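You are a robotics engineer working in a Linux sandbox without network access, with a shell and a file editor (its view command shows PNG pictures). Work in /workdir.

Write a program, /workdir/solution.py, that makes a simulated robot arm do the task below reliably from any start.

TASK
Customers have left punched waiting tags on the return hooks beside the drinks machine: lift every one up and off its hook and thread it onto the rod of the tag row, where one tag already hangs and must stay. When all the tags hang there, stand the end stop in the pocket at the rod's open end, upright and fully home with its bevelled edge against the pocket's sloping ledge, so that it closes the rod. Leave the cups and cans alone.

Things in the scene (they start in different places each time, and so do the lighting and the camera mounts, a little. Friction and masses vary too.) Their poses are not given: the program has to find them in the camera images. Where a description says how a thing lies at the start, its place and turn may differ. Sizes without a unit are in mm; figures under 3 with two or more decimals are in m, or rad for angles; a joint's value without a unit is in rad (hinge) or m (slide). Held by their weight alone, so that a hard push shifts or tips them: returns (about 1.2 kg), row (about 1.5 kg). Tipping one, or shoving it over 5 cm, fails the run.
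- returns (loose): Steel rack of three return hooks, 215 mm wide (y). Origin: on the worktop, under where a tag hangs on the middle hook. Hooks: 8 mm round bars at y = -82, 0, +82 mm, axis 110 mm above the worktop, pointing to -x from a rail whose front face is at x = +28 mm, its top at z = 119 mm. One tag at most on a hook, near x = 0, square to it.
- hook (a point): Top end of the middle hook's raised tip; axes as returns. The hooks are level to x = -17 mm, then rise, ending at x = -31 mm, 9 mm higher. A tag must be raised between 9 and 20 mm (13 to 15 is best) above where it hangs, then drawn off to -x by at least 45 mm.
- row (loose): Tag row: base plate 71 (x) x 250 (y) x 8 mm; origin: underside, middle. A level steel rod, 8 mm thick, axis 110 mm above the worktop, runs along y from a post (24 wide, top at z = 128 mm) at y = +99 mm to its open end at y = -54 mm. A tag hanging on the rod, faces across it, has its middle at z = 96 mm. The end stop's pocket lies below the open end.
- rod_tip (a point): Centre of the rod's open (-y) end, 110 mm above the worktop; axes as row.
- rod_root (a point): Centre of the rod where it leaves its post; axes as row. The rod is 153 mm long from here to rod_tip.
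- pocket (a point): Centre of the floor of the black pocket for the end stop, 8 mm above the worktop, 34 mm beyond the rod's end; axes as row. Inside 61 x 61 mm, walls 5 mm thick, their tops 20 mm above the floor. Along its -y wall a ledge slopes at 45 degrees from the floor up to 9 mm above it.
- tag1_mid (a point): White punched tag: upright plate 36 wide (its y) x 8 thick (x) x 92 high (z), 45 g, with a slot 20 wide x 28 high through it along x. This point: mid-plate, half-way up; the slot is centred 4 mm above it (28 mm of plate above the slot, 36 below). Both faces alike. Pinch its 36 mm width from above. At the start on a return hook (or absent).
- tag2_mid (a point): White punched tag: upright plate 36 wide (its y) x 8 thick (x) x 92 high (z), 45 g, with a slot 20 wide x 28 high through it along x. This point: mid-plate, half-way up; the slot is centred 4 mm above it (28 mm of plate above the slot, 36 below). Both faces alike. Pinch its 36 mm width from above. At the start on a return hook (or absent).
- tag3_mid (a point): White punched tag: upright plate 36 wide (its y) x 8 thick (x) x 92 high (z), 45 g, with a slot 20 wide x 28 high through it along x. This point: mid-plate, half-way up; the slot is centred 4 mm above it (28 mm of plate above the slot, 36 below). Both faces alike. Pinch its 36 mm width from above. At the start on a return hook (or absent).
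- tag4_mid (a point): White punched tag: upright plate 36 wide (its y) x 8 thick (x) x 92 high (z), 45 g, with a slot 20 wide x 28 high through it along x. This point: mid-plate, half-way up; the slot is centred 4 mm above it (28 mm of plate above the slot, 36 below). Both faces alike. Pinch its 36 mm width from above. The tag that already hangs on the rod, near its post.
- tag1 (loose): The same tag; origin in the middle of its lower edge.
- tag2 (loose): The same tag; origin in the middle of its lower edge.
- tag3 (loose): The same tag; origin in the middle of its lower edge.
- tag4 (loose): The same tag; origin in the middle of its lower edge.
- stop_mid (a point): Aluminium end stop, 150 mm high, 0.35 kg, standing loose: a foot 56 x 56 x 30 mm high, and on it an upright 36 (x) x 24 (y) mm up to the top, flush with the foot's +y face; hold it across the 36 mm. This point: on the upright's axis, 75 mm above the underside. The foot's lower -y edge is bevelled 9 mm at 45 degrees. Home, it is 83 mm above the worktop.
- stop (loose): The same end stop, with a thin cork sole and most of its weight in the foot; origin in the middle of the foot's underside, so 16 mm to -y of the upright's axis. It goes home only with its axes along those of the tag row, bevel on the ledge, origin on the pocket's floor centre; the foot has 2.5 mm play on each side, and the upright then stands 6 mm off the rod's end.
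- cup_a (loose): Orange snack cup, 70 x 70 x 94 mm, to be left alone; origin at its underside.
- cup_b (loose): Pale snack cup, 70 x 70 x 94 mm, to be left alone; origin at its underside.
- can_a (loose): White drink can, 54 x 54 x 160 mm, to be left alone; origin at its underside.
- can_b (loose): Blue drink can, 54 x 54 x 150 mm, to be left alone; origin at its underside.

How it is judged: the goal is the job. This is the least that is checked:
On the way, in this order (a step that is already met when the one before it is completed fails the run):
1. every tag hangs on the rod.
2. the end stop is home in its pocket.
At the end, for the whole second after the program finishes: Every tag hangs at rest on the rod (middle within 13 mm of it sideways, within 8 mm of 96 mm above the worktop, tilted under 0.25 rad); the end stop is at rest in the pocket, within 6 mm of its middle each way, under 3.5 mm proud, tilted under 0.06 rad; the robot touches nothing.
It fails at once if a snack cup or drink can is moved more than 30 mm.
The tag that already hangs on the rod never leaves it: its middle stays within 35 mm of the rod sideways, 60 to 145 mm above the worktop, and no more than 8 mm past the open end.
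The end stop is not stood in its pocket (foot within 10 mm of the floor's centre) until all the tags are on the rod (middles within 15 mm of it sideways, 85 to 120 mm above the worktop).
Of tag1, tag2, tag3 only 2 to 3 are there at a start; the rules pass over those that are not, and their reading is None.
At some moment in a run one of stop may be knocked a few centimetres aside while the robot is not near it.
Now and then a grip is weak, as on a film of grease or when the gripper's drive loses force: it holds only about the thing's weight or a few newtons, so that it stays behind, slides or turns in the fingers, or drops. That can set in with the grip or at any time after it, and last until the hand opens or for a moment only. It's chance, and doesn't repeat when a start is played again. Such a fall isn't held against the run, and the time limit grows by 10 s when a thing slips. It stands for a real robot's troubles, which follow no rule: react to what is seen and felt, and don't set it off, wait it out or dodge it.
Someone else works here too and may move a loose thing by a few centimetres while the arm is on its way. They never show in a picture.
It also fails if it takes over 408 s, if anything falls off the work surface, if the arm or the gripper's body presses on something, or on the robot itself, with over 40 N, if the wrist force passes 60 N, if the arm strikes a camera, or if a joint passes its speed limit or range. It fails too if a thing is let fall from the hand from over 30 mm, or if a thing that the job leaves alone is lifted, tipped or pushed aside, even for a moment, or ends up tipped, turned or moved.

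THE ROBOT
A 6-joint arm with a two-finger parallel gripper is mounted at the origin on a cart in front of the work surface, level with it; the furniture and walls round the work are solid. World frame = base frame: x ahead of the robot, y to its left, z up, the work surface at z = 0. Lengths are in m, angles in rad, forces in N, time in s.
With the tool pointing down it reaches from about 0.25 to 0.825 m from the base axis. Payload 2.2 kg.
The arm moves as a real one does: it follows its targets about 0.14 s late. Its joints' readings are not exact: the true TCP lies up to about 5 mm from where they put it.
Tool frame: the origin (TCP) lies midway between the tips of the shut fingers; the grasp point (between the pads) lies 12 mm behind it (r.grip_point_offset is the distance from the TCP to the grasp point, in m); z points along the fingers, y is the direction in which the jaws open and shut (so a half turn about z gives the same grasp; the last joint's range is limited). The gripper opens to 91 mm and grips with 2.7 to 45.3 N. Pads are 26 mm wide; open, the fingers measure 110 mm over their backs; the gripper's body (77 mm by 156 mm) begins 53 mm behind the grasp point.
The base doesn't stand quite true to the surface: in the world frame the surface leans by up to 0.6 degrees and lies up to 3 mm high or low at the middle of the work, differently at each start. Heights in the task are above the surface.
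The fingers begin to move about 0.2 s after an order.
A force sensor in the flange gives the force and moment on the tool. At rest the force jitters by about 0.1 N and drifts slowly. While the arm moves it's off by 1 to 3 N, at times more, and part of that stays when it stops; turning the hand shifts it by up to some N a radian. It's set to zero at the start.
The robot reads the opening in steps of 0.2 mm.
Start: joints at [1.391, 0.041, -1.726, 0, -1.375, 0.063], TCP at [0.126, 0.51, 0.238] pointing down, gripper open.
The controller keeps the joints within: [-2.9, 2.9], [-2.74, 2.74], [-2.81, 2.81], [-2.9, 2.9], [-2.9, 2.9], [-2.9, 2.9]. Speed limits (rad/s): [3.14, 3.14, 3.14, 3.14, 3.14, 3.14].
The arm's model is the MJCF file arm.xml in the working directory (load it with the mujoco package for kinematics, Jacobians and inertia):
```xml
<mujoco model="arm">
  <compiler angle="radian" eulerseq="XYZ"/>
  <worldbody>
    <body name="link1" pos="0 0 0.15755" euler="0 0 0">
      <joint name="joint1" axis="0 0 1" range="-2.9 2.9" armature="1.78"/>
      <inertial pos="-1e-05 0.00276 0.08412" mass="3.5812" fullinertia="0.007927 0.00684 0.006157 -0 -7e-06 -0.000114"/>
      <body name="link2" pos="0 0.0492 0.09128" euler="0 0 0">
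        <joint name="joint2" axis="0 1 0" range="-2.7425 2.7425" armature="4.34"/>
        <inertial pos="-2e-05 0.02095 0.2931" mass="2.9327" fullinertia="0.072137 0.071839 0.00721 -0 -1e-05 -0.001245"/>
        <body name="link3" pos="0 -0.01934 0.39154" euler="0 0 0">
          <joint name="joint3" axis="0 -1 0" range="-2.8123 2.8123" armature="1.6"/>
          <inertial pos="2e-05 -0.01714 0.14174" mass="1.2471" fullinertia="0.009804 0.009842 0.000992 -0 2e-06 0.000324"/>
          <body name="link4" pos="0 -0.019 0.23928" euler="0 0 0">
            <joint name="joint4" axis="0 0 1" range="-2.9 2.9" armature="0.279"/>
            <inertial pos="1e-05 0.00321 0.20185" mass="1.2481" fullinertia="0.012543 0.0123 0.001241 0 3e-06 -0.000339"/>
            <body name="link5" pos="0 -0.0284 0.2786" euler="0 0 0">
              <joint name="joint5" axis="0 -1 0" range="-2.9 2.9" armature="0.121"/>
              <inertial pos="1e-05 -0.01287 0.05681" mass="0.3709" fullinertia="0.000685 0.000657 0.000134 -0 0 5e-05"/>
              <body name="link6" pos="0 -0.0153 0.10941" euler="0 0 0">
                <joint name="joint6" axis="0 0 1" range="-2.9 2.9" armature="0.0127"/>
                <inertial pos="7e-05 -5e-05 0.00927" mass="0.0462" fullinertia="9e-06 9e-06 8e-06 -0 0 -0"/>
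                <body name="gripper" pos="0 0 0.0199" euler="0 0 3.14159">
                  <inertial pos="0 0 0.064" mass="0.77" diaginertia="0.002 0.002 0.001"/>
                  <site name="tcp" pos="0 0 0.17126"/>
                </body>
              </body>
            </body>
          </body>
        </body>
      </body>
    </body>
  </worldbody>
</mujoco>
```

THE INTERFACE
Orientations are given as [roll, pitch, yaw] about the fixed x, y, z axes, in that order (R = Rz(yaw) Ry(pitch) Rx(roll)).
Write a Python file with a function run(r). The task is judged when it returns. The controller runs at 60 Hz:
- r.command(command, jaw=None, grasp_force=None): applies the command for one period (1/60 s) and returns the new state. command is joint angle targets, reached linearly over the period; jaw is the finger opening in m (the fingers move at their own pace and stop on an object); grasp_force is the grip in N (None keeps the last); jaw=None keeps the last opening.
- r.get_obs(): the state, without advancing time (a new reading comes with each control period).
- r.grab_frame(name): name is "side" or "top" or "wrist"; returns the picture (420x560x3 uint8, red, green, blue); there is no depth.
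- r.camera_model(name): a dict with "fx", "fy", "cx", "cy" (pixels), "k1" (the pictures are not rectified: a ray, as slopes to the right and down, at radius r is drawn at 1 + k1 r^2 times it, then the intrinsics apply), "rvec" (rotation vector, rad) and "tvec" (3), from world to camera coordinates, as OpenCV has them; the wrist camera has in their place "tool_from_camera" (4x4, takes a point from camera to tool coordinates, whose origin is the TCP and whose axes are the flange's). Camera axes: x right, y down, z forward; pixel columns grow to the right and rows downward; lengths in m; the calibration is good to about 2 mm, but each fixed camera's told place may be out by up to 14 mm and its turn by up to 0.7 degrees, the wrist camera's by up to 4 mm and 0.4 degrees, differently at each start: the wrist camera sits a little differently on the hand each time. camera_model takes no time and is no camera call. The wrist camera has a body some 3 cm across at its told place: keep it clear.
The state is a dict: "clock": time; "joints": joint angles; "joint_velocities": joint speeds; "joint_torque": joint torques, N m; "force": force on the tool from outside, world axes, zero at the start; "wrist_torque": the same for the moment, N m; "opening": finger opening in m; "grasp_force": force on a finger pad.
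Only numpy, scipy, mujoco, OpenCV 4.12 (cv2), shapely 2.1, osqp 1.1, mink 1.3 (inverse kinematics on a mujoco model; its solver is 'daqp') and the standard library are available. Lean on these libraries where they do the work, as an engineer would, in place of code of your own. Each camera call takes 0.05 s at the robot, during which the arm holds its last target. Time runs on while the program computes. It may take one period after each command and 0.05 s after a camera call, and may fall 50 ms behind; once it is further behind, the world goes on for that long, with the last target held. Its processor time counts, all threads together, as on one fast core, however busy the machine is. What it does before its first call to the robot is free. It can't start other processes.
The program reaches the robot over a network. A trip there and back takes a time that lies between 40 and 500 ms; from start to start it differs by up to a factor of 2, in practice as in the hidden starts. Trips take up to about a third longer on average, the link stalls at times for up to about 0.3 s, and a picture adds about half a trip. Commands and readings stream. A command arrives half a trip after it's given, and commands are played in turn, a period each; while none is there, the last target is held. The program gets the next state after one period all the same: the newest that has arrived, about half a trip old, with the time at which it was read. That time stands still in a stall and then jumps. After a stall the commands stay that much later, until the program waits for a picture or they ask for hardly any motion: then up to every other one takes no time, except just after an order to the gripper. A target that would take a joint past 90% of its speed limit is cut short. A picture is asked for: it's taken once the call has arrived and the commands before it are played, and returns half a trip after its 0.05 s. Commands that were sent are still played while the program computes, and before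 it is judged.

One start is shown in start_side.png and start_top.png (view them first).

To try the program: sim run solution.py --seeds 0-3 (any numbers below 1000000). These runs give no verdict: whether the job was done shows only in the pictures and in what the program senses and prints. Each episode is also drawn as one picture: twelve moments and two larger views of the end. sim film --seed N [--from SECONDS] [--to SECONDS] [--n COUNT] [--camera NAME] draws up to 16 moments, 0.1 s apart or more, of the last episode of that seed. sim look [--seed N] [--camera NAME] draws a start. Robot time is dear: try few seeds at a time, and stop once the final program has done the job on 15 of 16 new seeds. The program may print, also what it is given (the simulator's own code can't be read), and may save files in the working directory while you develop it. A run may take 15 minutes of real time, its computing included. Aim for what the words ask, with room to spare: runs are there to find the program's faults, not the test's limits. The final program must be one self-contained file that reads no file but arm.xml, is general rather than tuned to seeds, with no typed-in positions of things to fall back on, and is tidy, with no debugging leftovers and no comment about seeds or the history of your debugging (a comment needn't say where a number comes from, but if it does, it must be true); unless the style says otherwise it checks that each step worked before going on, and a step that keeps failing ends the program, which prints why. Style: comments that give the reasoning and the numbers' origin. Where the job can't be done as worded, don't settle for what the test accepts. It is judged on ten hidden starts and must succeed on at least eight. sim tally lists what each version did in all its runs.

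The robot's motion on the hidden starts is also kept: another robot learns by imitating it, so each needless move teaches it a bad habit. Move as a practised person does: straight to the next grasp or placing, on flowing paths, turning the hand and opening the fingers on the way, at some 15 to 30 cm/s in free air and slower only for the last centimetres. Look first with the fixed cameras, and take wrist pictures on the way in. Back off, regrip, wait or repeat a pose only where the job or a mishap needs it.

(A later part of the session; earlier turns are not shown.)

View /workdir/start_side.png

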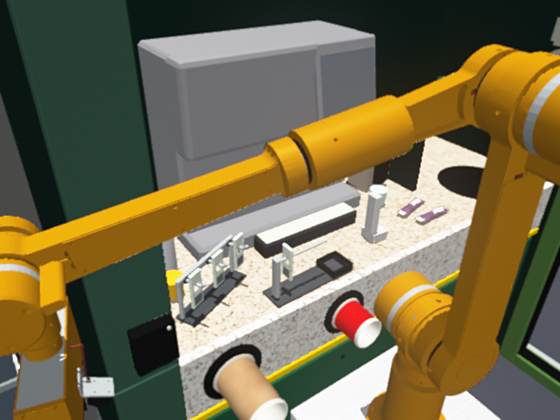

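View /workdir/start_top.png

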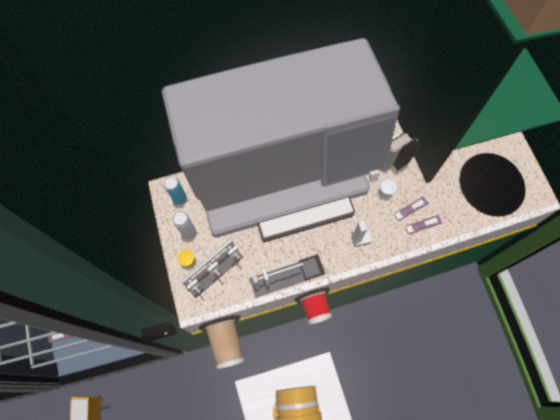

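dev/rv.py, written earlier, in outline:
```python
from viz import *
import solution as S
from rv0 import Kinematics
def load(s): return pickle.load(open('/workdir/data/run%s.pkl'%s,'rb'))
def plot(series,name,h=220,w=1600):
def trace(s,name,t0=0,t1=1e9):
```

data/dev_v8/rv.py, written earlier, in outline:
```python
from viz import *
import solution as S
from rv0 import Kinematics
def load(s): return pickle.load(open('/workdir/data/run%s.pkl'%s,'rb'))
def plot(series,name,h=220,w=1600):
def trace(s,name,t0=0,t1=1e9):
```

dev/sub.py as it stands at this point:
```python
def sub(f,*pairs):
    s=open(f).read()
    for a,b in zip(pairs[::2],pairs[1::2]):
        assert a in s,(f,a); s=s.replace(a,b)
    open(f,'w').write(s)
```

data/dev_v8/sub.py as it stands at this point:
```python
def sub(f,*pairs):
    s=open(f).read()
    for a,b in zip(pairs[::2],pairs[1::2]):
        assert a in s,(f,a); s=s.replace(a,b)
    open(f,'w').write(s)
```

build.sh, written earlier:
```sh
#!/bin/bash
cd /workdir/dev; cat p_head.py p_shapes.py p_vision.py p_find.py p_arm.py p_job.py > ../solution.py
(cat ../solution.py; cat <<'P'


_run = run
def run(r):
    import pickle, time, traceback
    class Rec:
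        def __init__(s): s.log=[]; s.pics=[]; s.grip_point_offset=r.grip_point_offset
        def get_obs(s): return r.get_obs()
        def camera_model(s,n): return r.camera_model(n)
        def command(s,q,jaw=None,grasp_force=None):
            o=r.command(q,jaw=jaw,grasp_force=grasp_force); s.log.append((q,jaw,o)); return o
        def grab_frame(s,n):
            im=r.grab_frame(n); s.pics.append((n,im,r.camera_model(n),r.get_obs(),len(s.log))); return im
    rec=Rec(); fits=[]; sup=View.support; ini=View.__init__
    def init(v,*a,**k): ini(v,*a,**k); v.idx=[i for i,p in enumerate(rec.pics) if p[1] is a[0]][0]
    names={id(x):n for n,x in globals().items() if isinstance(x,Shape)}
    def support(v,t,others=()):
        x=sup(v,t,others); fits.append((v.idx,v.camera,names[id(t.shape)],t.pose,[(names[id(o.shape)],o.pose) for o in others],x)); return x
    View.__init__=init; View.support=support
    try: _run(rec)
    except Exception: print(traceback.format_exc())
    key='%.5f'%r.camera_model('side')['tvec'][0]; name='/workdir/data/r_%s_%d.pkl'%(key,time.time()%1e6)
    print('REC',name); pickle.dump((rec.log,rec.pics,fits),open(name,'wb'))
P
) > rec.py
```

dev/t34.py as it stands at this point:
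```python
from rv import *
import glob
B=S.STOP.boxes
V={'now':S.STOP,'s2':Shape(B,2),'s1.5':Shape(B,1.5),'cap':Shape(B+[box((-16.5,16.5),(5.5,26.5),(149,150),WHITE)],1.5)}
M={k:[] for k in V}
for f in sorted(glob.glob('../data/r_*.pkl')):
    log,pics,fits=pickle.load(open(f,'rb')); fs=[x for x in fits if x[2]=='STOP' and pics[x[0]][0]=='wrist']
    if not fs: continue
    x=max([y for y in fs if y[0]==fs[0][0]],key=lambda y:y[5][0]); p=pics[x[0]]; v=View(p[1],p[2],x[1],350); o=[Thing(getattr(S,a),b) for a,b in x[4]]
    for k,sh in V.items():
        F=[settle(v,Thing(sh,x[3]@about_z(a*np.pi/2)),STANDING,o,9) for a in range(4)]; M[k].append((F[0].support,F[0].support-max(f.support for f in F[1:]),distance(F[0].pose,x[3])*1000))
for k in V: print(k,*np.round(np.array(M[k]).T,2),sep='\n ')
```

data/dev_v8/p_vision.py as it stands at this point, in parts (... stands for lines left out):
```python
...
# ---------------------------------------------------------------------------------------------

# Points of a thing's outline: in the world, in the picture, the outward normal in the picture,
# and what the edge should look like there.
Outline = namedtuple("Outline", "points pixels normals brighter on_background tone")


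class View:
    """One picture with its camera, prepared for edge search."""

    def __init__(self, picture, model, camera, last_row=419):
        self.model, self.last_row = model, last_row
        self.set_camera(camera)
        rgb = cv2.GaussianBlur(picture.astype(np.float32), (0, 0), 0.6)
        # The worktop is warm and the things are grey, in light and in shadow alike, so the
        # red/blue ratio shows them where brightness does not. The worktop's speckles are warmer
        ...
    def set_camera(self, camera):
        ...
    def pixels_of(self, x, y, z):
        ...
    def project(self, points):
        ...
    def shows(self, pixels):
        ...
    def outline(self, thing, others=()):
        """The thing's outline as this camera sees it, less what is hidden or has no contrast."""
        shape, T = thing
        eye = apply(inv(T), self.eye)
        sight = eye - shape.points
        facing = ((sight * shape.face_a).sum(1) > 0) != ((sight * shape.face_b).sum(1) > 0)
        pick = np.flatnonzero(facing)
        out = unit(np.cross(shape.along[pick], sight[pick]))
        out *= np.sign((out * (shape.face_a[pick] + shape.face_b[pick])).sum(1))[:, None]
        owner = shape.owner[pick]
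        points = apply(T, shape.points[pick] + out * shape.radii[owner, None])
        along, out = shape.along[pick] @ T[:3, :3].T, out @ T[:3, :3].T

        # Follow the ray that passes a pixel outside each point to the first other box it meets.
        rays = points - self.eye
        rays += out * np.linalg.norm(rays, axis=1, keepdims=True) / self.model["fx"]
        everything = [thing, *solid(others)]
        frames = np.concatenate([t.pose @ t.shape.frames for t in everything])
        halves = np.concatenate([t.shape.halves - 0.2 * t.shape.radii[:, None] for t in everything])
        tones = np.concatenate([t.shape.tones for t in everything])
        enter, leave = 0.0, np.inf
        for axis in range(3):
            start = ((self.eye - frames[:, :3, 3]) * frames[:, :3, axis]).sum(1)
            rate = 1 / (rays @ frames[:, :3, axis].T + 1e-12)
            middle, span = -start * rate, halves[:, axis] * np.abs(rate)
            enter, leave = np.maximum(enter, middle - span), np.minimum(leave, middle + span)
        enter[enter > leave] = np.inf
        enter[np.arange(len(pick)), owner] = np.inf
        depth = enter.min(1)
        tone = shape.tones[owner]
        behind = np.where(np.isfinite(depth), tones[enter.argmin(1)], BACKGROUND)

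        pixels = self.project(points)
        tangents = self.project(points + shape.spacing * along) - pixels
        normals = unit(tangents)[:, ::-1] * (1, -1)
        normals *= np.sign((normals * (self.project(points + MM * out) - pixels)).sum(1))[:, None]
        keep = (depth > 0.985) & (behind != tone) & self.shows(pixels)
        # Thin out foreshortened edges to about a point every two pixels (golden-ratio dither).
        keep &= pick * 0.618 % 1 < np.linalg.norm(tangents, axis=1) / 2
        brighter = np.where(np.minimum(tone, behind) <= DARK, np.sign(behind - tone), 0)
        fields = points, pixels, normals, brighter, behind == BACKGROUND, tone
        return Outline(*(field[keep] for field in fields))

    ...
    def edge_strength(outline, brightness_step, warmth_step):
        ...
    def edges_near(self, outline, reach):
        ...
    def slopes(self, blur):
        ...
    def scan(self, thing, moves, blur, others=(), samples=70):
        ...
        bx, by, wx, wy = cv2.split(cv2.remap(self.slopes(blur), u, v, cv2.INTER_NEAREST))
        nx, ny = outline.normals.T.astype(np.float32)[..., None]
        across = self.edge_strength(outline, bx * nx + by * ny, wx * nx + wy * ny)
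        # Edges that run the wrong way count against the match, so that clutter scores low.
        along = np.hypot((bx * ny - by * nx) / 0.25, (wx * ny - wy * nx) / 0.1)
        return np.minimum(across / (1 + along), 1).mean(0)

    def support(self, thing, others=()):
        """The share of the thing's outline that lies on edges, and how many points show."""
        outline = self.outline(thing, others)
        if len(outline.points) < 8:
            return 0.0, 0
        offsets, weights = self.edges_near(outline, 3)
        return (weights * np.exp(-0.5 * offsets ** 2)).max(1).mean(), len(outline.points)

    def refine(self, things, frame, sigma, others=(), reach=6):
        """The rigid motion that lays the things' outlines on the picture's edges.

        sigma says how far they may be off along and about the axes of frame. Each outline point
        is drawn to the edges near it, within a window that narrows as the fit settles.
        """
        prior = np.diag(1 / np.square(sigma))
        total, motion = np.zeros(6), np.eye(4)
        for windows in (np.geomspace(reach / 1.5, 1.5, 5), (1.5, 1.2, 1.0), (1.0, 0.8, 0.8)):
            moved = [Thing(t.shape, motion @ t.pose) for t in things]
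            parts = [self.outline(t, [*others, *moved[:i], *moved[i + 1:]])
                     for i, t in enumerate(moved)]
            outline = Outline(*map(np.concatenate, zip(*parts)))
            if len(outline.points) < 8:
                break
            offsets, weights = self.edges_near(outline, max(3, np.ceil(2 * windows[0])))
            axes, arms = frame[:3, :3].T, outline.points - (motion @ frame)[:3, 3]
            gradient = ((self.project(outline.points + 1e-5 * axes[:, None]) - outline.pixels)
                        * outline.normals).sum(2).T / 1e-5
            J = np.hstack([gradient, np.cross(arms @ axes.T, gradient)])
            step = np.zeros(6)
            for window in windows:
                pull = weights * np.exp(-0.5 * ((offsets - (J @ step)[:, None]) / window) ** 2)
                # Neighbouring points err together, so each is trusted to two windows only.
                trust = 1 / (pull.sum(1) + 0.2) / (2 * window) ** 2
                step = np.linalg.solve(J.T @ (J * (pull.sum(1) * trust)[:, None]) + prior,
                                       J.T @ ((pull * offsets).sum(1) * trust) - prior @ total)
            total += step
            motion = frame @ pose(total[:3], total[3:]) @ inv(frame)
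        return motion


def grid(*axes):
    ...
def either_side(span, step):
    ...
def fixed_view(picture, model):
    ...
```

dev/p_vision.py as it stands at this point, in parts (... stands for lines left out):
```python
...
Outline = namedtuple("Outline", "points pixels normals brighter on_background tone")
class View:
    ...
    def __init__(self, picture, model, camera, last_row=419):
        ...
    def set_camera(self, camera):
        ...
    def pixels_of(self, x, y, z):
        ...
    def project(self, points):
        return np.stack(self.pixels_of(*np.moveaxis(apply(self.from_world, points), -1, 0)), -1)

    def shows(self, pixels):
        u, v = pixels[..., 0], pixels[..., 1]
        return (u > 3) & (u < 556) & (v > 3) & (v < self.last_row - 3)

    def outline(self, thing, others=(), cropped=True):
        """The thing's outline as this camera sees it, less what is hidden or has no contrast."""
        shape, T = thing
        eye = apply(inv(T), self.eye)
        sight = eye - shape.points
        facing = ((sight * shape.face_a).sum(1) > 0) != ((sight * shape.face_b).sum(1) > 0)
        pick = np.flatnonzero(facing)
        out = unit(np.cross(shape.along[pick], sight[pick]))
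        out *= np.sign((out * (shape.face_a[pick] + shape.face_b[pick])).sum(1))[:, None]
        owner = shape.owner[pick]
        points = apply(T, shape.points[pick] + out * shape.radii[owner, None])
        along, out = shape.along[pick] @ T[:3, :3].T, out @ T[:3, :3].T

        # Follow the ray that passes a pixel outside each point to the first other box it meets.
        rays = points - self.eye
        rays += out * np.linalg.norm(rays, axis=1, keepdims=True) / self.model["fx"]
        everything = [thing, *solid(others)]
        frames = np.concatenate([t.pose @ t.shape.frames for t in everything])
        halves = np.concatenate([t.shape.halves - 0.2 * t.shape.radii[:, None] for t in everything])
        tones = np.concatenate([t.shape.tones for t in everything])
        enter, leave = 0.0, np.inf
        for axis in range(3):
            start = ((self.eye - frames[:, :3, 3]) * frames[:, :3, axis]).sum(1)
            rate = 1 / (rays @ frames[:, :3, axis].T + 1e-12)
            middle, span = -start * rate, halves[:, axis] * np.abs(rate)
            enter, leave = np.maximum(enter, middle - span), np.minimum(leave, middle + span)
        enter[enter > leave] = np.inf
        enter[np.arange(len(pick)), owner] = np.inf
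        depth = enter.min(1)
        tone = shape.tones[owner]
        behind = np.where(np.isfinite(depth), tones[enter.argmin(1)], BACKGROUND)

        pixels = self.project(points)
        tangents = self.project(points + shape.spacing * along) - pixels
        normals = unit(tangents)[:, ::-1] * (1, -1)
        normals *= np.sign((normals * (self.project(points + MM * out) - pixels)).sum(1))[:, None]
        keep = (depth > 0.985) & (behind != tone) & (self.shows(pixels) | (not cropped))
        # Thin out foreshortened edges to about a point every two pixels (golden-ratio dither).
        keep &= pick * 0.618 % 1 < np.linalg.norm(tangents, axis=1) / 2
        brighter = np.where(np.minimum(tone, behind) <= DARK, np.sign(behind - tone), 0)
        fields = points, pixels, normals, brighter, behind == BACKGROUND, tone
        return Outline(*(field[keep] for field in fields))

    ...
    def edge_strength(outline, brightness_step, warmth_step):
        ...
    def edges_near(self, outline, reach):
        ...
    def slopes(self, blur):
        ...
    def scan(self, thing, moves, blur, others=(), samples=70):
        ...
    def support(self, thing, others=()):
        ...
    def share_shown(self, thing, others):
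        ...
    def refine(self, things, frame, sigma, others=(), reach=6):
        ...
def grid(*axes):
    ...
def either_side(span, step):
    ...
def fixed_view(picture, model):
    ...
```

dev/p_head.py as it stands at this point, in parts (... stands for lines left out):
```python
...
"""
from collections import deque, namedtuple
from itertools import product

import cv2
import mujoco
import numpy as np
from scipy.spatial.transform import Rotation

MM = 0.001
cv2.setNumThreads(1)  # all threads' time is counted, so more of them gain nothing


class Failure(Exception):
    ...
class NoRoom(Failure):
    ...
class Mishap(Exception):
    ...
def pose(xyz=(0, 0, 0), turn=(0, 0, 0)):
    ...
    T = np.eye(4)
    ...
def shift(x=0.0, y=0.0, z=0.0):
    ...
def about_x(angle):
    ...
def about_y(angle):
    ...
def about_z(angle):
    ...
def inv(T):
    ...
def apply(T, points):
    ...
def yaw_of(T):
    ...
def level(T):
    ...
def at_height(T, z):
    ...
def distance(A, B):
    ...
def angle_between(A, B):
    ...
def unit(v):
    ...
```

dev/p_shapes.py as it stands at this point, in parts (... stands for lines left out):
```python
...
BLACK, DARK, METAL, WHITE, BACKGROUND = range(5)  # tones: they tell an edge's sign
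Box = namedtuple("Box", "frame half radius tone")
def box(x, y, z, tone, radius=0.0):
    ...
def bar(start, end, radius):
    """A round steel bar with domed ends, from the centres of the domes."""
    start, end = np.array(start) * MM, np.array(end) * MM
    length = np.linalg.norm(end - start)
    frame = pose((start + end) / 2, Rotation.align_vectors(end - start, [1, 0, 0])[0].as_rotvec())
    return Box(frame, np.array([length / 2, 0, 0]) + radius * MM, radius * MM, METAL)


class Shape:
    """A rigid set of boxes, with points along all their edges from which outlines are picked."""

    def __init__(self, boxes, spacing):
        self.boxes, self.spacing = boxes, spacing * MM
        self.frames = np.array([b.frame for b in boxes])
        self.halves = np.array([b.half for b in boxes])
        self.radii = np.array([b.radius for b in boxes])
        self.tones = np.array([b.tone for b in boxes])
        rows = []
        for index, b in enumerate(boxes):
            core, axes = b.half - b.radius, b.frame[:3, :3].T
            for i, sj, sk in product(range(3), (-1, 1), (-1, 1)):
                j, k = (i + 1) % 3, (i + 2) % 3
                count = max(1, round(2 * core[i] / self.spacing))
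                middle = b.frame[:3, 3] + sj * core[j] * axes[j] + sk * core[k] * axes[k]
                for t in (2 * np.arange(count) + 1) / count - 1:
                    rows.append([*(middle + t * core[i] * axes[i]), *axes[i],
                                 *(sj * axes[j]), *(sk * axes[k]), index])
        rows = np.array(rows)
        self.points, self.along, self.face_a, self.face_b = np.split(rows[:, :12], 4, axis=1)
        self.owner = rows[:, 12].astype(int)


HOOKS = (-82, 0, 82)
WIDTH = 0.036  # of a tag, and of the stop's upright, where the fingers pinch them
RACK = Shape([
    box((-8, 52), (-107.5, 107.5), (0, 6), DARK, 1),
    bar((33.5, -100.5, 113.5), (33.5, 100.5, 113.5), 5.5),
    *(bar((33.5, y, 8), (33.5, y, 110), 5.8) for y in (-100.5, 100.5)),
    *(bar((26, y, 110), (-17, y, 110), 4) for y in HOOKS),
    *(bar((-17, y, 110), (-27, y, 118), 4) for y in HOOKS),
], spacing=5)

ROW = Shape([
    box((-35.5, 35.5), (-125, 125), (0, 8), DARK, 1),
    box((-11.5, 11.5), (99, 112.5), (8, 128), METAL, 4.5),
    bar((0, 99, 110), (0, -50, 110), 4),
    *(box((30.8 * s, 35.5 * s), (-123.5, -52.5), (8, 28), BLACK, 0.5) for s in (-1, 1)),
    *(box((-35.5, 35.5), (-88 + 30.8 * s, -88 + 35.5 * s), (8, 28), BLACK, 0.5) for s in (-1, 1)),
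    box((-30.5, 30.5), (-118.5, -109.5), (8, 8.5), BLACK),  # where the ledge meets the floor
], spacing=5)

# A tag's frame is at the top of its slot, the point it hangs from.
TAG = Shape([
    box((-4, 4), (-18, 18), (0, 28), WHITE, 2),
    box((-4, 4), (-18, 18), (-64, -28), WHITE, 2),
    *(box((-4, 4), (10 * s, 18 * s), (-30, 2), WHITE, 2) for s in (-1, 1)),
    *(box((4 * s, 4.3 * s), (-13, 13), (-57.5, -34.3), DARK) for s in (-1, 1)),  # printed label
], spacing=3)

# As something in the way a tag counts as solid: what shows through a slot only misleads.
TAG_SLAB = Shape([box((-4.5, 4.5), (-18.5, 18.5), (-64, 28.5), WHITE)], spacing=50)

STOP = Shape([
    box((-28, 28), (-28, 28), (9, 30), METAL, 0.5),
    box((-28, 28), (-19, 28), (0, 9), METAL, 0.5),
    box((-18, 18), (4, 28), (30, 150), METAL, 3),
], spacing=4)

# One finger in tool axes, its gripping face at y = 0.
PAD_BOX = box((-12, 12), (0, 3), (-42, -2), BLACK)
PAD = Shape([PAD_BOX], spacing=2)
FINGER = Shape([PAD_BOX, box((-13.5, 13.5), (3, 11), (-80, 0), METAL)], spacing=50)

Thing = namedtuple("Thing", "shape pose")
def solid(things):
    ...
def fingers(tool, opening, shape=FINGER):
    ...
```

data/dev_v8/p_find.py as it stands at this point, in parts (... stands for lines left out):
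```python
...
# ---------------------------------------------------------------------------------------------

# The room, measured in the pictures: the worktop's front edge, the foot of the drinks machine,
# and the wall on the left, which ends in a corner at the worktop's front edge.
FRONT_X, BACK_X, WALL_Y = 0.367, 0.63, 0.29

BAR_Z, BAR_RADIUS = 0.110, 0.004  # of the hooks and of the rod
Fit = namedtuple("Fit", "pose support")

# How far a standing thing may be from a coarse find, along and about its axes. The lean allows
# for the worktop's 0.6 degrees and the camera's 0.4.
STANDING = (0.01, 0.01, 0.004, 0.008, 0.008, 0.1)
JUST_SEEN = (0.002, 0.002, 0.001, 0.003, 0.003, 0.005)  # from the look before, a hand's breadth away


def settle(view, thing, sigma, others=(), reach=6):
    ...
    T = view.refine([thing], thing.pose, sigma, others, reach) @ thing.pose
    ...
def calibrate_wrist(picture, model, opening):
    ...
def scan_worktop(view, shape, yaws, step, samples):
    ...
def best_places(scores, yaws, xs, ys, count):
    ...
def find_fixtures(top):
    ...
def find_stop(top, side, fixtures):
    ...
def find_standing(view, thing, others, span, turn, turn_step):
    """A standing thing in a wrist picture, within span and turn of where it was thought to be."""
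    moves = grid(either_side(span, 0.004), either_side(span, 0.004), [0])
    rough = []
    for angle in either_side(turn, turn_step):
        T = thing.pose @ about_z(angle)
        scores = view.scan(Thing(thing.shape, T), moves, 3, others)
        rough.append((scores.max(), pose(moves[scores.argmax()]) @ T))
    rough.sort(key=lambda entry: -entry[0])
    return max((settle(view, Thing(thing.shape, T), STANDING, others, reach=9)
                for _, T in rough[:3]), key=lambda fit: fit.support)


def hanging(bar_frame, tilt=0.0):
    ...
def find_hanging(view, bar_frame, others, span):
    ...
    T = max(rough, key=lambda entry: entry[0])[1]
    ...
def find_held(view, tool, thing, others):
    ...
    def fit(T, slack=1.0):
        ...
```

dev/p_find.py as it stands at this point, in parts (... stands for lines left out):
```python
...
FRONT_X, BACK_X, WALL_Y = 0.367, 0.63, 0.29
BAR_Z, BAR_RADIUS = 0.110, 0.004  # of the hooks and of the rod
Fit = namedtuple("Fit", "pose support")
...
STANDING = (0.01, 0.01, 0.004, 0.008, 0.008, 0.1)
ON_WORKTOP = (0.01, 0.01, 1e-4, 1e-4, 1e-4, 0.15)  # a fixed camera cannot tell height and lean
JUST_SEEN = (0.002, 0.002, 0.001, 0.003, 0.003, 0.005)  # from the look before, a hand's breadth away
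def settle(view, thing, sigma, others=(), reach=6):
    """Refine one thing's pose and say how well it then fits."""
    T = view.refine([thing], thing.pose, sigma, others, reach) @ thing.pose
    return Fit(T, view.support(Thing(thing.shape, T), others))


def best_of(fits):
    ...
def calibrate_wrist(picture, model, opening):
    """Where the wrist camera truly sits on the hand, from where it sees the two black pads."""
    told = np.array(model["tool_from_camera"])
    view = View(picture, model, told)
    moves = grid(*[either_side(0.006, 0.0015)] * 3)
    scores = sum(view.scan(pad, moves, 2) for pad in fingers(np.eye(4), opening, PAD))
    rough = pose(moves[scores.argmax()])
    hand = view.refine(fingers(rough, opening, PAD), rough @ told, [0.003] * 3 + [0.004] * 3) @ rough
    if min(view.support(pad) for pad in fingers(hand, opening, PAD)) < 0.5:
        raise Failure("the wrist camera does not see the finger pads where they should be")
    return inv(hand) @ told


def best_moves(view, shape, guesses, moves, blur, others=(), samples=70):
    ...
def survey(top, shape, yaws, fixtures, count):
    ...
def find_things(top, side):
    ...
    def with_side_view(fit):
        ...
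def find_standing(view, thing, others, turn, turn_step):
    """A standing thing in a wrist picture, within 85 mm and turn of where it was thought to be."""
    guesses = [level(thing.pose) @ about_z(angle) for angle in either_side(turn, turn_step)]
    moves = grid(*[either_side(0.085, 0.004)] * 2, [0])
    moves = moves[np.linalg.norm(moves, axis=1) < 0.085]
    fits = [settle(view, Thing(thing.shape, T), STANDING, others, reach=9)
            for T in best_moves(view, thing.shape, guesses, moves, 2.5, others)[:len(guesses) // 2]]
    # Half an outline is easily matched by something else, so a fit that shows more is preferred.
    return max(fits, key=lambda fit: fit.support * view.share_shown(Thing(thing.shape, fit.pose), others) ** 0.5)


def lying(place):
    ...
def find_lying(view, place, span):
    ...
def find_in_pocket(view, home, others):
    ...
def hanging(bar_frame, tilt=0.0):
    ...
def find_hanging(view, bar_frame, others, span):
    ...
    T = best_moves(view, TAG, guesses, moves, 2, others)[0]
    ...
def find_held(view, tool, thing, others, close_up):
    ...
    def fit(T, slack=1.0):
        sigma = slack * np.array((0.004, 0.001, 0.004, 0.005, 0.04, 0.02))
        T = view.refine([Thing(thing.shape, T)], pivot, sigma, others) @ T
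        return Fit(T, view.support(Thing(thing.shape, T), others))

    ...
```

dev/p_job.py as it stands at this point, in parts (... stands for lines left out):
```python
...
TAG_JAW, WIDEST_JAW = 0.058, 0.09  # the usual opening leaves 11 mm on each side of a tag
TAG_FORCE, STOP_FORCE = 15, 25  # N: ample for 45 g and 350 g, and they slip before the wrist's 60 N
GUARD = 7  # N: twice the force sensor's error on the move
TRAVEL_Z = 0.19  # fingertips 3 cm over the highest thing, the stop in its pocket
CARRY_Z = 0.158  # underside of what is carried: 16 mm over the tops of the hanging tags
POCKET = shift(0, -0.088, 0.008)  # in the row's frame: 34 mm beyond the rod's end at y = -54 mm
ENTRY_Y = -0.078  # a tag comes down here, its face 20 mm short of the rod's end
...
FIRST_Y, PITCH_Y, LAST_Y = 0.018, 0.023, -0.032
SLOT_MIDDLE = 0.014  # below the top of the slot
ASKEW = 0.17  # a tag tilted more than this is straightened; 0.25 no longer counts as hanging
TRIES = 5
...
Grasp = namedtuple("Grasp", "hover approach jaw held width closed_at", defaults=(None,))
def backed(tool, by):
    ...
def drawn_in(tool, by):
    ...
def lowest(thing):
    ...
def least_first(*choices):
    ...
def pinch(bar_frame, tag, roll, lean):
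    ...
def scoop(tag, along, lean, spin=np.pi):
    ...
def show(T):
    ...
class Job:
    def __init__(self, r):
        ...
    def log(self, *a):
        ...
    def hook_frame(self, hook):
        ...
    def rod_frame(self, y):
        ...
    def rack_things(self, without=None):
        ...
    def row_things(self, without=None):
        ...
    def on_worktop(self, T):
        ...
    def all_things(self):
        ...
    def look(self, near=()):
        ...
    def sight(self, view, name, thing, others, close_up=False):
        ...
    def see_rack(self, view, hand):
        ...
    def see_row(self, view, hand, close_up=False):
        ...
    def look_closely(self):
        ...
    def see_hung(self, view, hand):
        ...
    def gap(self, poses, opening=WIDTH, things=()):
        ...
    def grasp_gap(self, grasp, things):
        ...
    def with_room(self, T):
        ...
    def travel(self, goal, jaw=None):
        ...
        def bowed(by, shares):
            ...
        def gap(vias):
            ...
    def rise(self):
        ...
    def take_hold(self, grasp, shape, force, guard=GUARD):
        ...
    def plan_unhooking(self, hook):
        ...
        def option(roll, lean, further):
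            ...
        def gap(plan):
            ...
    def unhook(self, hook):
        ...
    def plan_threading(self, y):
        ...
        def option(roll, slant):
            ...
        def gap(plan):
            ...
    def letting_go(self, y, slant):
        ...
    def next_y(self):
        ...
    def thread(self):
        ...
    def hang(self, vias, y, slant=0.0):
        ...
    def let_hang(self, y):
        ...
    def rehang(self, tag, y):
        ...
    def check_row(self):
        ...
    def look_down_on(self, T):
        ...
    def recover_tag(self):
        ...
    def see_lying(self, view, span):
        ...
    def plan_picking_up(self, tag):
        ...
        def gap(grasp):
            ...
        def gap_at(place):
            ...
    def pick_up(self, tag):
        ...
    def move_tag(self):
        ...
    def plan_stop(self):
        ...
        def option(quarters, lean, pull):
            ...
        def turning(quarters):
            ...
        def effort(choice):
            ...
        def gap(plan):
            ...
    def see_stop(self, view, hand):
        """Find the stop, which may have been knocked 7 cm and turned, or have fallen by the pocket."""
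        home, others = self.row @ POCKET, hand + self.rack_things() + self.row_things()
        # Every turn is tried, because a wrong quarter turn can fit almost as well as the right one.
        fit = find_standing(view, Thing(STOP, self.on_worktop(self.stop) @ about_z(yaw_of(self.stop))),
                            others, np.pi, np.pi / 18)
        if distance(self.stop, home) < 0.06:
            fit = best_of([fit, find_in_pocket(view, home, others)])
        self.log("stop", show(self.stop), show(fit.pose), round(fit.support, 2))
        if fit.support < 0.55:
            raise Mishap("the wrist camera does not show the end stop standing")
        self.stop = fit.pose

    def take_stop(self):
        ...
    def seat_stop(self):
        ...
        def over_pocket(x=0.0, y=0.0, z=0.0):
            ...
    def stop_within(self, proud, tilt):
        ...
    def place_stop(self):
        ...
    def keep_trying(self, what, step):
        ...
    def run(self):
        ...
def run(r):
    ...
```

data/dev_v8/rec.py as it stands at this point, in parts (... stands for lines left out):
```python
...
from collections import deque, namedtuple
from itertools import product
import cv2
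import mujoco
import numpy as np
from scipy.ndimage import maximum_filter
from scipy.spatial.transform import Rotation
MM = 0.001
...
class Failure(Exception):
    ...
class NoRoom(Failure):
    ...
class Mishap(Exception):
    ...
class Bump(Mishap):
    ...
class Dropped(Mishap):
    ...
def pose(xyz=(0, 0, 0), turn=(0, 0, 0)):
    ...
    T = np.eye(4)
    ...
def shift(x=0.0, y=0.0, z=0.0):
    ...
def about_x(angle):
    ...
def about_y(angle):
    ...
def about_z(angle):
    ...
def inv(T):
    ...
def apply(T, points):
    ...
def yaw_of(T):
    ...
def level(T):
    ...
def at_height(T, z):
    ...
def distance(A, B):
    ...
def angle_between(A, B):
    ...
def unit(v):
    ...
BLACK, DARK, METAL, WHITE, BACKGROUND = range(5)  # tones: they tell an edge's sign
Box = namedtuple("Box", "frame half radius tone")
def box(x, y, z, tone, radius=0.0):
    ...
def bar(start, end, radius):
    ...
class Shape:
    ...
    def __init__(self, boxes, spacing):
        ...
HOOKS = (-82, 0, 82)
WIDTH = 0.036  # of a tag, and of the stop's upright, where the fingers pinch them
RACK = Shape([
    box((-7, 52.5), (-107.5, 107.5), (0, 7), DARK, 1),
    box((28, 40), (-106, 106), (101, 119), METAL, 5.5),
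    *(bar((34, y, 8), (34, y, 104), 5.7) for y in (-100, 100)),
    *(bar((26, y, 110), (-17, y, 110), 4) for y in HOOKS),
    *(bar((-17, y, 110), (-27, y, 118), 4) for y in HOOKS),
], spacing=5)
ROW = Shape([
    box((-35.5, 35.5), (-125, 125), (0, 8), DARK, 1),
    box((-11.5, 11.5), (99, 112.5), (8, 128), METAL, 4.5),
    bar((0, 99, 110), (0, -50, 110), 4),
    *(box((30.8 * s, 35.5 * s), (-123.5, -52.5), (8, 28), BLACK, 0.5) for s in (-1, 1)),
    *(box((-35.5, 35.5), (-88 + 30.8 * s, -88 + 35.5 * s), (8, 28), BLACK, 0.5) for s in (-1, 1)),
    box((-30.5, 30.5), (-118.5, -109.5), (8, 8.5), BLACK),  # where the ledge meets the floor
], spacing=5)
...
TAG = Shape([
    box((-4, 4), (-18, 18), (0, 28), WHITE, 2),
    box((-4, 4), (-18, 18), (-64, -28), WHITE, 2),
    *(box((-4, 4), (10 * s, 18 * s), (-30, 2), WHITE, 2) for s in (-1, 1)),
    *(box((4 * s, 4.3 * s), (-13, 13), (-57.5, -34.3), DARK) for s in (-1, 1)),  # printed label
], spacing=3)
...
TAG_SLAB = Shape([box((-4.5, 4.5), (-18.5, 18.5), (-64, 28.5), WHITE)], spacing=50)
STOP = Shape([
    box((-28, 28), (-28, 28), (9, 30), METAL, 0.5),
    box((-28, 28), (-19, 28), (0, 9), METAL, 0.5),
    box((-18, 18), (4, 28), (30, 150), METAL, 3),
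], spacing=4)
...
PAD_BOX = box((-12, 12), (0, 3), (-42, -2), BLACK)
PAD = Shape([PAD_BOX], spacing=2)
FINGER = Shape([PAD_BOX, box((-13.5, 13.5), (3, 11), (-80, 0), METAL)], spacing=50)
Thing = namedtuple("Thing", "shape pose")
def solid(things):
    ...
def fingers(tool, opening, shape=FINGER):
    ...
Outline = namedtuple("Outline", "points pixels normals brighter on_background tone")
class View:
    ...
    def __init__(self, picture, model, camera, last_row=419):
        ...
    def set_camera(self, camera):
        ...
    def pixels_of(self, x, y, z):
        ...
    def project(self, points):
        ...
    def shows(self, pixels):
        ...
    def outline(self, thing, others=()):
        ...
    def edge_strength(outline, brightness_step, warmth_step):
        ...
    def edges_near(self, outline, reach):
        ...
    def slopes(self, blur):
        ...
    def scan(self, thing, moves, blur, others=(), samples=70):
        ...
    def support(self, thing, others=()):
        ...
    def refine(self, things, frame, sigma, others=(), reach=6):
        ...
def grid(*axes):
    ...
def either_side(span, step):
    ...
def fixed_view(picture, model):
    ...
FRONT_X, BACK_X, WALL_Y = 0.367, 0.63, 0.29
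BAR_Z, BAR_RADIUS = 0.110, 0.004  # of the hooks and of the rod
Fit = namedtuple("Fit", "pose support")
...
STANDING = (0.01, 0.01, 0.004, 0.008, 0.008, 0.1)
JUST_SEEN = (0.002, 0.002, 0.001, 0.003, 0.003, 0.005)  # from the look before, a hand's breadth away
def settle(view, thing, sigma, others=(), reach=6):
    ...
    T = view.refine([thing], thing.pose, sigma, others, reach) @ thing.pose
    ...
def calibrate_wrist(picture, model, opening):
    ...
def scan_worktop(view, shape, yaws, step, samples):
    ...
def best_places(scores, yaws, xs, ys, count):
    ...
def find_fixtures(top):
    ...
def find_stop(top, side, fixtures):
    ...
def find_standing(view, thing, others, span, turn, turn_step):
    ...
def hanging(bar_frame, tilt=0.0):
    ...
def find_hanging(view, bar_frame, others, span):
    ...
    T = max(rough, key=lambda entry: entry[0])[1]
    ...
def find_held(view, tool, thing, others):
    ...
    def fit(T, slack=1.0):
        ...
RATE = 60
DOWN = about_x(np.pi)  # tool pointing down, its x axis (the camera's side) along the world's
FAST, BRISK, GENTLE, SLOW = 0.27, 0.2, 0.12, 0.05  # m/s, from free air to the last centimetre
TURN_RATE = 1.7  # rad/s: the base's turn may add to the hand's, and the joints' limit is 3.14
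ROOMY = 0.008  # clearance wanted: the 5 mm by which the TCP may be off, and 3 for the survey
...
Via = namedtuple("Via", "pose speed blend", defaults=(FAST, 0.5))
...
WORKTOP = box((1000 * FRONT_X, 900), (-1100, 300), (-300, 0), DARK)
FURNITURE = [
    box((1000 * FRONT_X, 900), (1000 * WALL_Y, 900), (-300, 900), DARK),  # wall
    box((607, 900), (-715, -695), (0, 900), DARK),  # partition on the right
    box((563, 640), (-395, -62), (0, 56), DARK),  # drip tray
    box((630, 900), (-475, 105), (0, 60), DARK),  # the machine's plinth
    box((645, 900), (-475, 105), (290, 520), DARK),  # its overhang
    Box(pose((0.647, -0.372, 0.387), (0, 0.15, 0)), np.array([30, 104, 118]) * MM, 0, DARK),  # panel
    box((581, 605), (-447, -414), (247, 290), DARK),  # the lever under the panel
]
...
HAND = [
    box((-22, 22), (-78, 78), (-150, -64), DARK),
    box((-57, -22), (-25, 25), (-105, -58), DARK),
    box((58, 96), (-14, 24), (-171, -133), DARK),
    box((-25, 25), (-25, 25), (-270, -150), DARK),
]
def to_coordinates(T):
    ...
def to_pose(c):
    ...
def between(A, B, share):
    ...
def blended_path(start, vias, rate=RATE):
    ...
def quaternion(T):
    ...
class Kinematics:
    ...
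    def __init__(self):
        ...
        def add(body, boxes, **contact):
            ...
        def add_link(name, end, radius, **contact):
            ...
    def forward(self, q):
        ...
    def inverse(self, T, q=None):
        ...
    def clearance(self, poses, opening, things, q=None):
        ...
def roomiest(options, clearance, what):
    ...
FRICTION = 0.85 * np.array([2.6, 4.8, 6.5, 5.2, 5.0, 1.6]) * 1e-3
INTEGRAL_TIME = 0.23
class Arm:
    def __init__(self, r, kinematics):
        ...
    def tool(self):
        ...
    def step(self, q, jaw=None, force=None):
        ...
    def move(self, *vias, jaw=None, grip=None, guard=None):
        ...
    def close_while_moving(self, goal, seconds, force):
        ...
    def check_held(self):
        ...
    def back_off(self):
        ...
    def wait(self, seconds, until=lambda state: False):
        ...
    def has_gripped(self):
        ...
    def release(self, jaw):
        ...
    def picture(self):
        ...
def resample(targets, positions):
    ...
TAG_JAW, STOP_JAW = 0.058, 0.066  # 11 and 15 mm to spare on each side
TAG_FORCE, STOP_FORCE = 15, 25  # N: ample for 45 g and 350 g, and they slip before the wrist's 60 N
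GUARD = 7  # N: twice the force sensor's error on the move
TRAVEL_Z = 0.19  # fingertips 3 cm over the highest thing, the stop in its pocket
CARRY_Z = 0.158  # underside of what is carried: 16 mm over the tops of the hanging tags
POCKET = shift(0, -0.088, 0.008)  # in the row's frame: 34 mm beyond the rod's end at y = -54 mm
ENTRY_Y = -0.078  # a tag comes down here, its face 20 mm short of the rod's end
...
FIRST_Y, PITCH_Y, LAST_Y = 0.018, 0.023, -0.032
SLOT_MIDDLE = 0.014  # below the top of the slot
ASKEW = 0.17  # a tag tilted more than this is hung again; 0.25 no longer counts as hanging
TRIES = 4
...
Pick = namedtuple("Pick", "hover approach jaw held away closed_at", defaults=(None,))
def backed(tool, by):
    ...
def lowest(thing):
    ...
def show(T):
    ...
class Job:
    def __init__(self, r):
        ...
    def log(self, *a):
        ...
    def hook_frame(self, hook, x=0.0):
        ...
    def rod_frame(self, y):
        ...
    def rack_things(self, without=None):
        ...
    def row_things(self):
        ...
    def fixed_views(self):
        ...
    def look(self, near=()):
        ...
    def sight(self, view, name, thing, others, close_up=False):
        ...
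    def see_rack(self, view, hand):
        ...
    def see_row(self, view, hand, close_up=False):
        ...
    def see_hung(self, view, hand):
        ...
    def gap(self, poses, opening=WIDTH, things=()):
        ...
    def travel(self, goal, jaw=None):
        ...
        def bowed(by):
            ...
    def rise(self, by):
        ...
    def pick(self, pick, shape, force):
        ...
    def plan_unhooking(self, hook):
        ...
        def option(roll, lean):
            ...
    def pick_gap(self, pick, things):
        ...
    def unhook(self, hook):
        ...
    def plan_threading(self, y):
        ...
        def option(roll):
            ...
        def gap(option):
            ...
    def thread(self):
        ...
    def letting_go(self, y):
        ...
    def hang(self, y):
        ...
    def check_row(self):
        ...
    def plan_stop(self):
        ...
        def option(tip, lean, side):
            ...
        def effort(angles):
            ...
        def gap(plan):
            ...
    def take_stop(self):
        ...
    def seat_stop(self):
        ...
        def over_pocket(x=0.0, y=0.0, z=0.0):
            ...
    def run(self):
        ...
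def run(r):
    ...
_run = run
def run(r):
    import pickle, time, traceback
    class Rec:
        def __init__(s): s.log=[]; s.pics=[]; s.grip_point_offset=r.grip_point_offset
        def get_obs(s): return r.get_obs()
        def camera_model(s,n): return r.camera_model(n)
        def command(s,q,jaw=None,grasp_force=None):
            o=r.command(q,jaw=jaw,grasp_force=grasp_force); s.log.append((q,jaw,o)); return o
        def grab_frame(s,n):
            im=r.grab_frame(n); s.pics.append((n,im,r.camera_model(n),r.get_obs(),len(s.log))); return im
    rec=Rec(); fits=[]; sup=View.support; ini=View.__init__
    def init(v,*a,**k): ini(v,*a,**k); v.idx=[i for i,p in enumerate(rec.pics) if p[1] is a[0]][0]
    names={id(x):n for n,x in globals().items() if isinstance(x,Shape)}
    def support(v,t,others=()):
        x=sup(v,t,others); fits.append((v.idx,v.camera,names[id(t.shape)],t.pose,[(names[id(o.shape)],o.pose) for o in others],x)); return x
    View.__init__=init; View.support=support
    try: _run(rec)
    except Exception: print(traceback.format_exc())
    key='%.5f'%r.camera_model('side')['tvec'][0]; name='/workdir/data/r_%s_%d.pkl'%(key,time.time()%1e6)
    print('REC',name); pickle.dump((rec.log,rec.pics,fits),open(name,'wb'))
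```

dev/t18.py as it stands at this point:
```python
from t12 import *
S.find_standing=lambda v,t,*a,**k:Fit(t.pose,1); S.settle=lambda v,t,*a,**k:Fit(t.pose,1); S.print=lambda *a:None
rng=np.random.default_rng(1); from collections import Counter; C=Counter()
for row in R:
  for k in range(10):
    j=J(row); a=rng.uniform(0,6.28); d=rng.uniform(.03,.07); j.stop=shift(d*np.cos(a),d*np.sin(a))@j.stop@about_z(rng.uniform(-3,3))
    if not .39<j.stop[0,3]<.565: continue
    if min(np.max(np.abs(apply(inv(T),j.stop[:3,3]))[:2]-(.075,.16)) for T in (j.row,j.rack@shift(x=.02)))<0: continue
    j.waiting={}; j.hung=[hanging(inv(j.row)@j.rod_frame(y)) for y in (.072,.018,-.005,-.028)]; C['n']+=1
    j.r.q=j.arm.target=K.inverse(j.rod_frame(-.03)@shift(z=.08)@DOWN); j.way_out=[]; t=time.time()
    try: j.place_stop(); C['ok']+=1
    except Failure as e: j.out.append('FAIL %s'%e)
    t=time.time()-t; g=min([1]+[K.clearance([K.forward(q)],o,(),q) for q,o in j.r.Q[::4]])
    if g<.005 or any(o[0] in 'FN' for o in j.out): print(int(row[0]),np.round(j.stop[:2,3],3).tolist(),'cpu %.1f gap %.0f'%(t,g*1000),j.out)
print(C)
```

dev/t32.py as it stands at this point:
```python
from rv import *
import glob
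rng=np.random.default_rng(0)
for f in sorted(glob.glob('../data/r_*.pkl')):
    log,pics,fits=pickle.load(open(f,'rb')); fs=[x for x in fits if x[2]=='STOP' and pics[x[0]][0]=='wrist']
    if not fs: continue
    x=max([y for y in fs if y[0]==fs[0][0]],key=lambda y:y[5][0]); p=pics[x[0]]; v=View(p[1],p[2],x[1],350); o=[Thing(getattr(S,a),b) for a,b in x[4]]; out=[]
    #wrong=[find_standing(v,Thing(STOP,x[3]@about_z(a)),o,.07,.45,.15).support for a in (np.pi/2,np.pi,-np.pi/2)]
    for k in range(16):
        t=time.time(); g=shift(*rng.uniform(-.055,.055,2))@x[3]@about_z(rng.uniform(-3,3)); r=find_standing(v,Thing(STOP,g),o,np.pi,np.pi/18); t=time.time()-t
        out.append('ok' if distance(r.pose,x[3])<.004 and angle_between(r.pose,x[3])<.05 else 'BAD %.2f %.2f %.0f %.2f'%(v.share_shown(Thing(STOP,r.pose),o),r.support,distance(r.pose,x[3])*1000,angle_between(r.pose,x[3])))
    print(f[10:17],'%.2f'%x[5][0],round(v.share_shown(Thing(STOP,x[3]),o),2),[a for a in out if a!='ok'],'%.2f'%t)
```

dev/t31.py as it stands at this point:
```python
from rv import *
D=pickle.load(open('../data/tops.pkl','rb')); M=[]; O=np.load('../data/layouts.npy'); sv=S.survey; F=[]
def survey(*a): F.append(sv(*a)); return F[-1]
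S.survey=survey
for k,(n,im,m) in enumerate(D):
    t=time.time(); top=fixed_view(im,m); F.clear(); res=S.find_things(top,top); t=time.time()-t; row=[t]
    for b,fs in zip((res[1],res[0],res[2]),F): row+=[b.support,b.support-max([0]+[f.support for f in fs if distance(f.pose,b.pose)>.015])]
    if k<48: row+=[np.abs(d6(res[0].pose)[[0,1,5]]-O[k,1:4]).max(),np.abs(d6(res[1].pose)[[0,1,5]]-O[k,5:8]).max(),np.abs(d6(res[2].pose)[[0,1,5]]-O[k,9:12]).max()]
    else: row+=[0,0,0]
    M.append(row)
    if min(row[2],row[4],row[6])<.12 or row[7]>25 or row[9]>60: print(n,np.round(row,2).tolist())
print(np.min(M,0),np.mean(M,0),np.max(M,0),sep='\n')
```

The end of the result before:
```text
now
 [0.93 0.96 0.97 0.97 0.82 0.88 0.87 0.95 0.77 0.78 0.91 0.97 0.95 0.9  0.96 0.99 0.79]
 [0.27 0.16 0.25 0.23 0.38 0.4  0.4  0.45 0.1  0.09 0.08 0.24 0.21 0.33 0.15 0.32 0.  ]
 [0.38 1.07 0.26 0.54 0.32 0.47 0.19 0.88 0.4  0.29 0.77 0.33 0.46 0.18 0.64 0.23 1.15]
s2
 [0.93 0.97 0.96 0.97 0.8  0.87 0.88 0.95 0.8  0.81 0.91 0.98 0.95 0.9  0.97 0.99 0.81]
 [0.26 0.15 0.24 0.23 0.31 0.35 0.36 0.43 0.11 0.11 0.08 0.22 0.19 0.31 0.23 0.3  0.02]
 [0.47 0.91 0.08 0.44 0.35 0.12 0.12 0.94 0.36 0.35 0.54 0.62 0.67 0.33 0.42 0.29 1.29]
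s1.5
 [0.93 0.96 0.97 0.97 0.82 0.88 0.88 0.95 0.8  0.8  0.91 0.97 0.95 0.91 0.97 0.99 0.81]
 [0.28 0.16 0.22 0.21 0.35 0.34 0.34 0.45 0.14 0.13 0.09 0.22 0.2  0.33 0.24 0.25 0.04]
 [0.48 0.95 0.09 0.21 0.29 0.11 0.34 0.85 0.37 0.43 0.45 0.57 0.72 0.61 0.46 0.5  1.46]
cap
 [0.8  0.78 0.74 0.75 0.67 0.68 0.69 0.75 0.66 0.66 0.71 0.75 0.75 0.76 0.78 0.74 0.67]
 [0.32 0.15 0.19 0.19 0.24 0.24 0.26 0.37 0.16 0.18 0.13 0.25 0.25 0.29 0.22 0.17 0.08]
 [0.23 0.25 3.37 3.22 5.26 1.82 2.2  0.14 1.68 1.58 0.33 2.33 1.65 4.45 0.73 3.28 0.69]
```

```bash
cd /workdir/dev; cat > t34.py <<'E'
from rv import *
import glob
from scipy.spatial import cKDTree
B=S.STOP.boxes
def ev(v,t,o):
    ol=v.outline(t,o); off,w=v.edges_near(ol,3); s=(w*np.exp(-.5*off**2)).max(1)
    W=1/cKDTree(ol.pixels).query_ball_point(ol.pixels,4,return_length=True)
    return (s*W).sum()/W.sum(), ((s-.5)*W).sum(), ((s-.3)*W).sum()
V={'s2':Shape(B,2),'s1.5':Shape(B,1.5)}
M={k:[] for k in V}
for f in sorted(glob.glob('../data/r_*.pkl')):
    log,pics,fits=pickle.load(open(f,'rb')); fs=[x for x in fits if x[2]=='STOP' and pics[x[0]][0]=='wrist']
    if not fs: continue
    x=max([y for y in fs if y[0]==fs[0][0]],key=lambda y:y[5][0]); p=pics[x[0]]; v=View(p[1],p[2],x[1],350); o=[Thing(getattr(S,a),b) for a,b in x[4]]
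    for k,sh in V.items():
        F=np.array([ev(v,Thing(sh,settle(v,Thing(sh,x[3]@about_z(a*np.pi/2)),STANDING,o,9).pose),o) for a in range(4)]); M[k].append([F[0,0],F[0,0]-F[1:,0].max(),F[1:,1].max()/F[0,1],F[1:,2].max()/F[0,2]])
for k in V: print(k,*np.round(np.array(M[k]).T,2),sep='\n ')
E
python3 t34.py
```

```text
s2
 [0.92 0.96 0.97 0.97 0.8  0.88 0.88 0.95 0.79 0.79 0.91 0.97 0.95 0.91 0.97 0.99 0.8 ]
 [0.26 0.28 0.29 0.28 0.3  0.34 0.33 0.44 0.17 0.17 0.13 0.36 0.33 0.36 0.21 0.34 0.08]
 [ 0.32  0.35  0.32  0.34 -0.01  0.14  0.16  0.04  0.3   0.3   0.46  0.27  0.3   0.17  0.41  0.25  0.56]
 [0.49 0.51 0.48 0.5  0.57 0.57 0.56 0.41 0.47 0.47 0.54 0.56 0.57 0.55 0.51 0.43 0.65]
s1.5
 [0.93 0.96 0.97 0.97 0.82 0.89 0.89 0.95 0.76 0.76 0.89 0.97 0.96 0.92 0.97 0.99 0.79]
 [0.32 0.29 0.25 0.24 0.36 0.34 0.35 0.45 0.23 0.21 0.18 0.38 0.38 0.41 0.22 0.28 0.12]
 [ 0.21  0.29  0.4   0.42 -0.18  0.14  0.14 -0.01  0.11  0.14  0.38  0.2   0.19  0.04  0.37  0.35  0.46]
 [0.42 0.45 0.53 0.55 0.38 0.53 0.53 0.36 0.38 0.4  0.48 0.47 0.48 0.45 0.47 0.49 0.6 ]
```

```bash
cd /workdir/dev; python3 - <<'E'
from sub import sub
s=open('p_vision.py').read()
a=s.index('    def support(self'); b=s.index('    def refine(')
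s=s[:a]+'''    def judge(self, thing, others=()):
        """How well the thing's outline lies on the picture's edges."""
        outline = self.outline(thing, others)
        if len(outline.points) < 8:
            return Fit(thing.pose, 0.0, 0.0)
        offsets, weights = self.edges_near(outline, 3)
        matches = (weights * np.exp(-0.5 * offsets ** 2)).max(1)
        crowd = KDTree(outline.pixels).query_ball_point(outline.pixels, 4, return_length=True)
        return Fit(thing.pose, matches.mean(), ((matches - 0.4) / crowd).sum())

'''+s[b:]
open('p_vision.py','w').write(s)
sub('p_vision.py',', cropped=True','','(self.shows(pixels) | (not cropped))','self.shows(pixels)','''

class View:''','''
# Support is the share of the visible outline that lies on edges: it says whether a thing is there.
# Evidence is the length that does, less a charge for the length that does not: it picks among
# poses, of which the wrong ones often match a short piece of outline perfectly.
Fit = namedtuple("Fit", "pose support evidence")


class View:''')
sub('p_head.py','from scipy.spatial.transform','from scipy.spatial import KDTree\nfrom scipy.spatial.transform')
sub('p_shapes.py','], spacing=4)','], spacing=1.5)')
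sub('p_find.py','Fit = namedtuple("Fit", "pose support")\n','','return Fit(T, view.support(Thing(thing.shape, T), others))\n\n\n','return view.judge(Thing(thing.shape, T), others)\n\n\n','return Fit(T, view.support(Thing(thing.shape, T), others))','return view.judge(Thing(thing.shape, T), others)',
'key=lambda fit: fit.support)','key=lambda fit: fit.evidence)','view.support(pad) for','view.judge(pad).support for',
'''    fits = [settle(view, Thing(thing.shape, T), STANDING, others, reach=9)
            for T in best_moves(view, thing.shape, guesses, moves, 2.5, others)[:len(guesses) // 2]]
    # Half an outline is easily matched by something else, so a fit that shows more is preferred.
    return max(fits, key=lambda fit: fit.support * view.share_shown(Thing(thing.shape, fit.pose), others) ** 0.5)
''','''    return best_of(settle(view, Thing(thing.shape, T), STANDING, others, reach=9)
                   for T in best_moves(view, thing.shape, guesses, moves, 2.5, others)[:len(guesses) // 3])


def find_stop(view, guess, others):
    """The stop standing near a guess, whichever way it has been turned."""
    fit = find_standing(view, Thing(STOP, guess), others, np.pi, np.pi / 18)
    # Its foot is square, so the coarse search may have picked the wrong quarter turn.
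    return best_of(settle(view, Thing(STOP, fit.pose @ about_z(quarters * np.pi / 2)), STANDING, others)
                   for quarters in range(4))
''')
sub('p_job.py','''        # Every turn is tried, because a wrong quarter turn can fit almost as well as the right one.
        fit = find_standing(view, Thing(STOP, self.on_worktop(self.stop) @ about_z(yaw_of(self.stop))),
                            others, np.pi, np.pi / 18)
''','''        fit = find_stop(view, self.on_worktop(self.stop) @ about_z(yaw_of(self.stop)), others)
''')
sub('build.sh','sup=View.support','sup=View.judge','(x,0))); return x','(x.support,x.evidence))); return x','View.support=support','View.judge=support')
import re
for f in ('t12.py','t18.py','t23.py'):
    s=open(f).read(); s=re.sub(r'Fit\(([^()]*),(\d)\)',r'Fit(\1,\2,\2)',s).replace('S.print=lambda *a:None','S.print=lambda *a:None; S.find_stop=lambda v,g,o:Fit(g,1,1); S.find_in_pocket=lambda v,h,o:Fit(h,2,2)'); open(f,'w').write(s)
s=open('t32.py').read().replace("find_standing(v,Thing(STOP,g),o,np.pi,np.pi/18)","find_stop(v,g,o)").replace("v.share_shown(Thing(STOP,r.pose),o)","r.evidence").replace("v.share_shown(Thing(STOP,x[3]),o)","v.judge(Thing(STOP,x[3]),o).evidence").replace("-.055,.055","-.06,.06"); open('t32.py','w').write(s)
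s=open('t31.py').read().replace("b.support-max([0]+[f.support for f in fs if distance(f.pose,b.pose)>.015])","1-max([0]+[f.evidence for f in fs if distance(f.pose,b.pose)>.015])/b.evidence").replace('<.12','<.3'); open('t31.py','w').write(s)
E
./build.sh; python3 t32.py; python3 t31.py
```

```text
0.21096 0.92 30.3 [] 0.17
0.21658 0.94 22.3 [] 0.17
0.21676 0.97 19.86 [] 0.18
0.21676 0.97 20.01 [] 0.19
0.21869 0.82 16.65 ['BAD 0.86 0.48 100 1.52'] 0.18
0.21869 0.88 17.46 [] 0.20
0.21869 0.87 17.52 [] 0.18
0.22294 0.95 24.26 [] 0.23
0.22391 0.76 15.03 [] 0.21
0.22391 0.77 14.98 [] 0.19
0.22573 0.90 21.59 [] 0.19
0.22936 0.97 18.57 [] 0.22
0.22936 0.94 18.16 [] 0.23
0.23109 0.89 18.69 [] 0.21
0.23704 0.96 25.0 [] 0.19
0.24421 0.98 20.61 [] 0.23
0.24609 0.76 15.37 [] 0.25
[0.39 0.62 0.52 0.56 0.4  0.73 0.37 0.   0.   0.  ]
[ 0.47  0.73  0.79  0.7   0.65  0.88  0.79  2.12  0.23 11.01]
[ 0.57  0.78  1.    0.83  1.    0.95  0.99 16.65  1.26 46.68]
```

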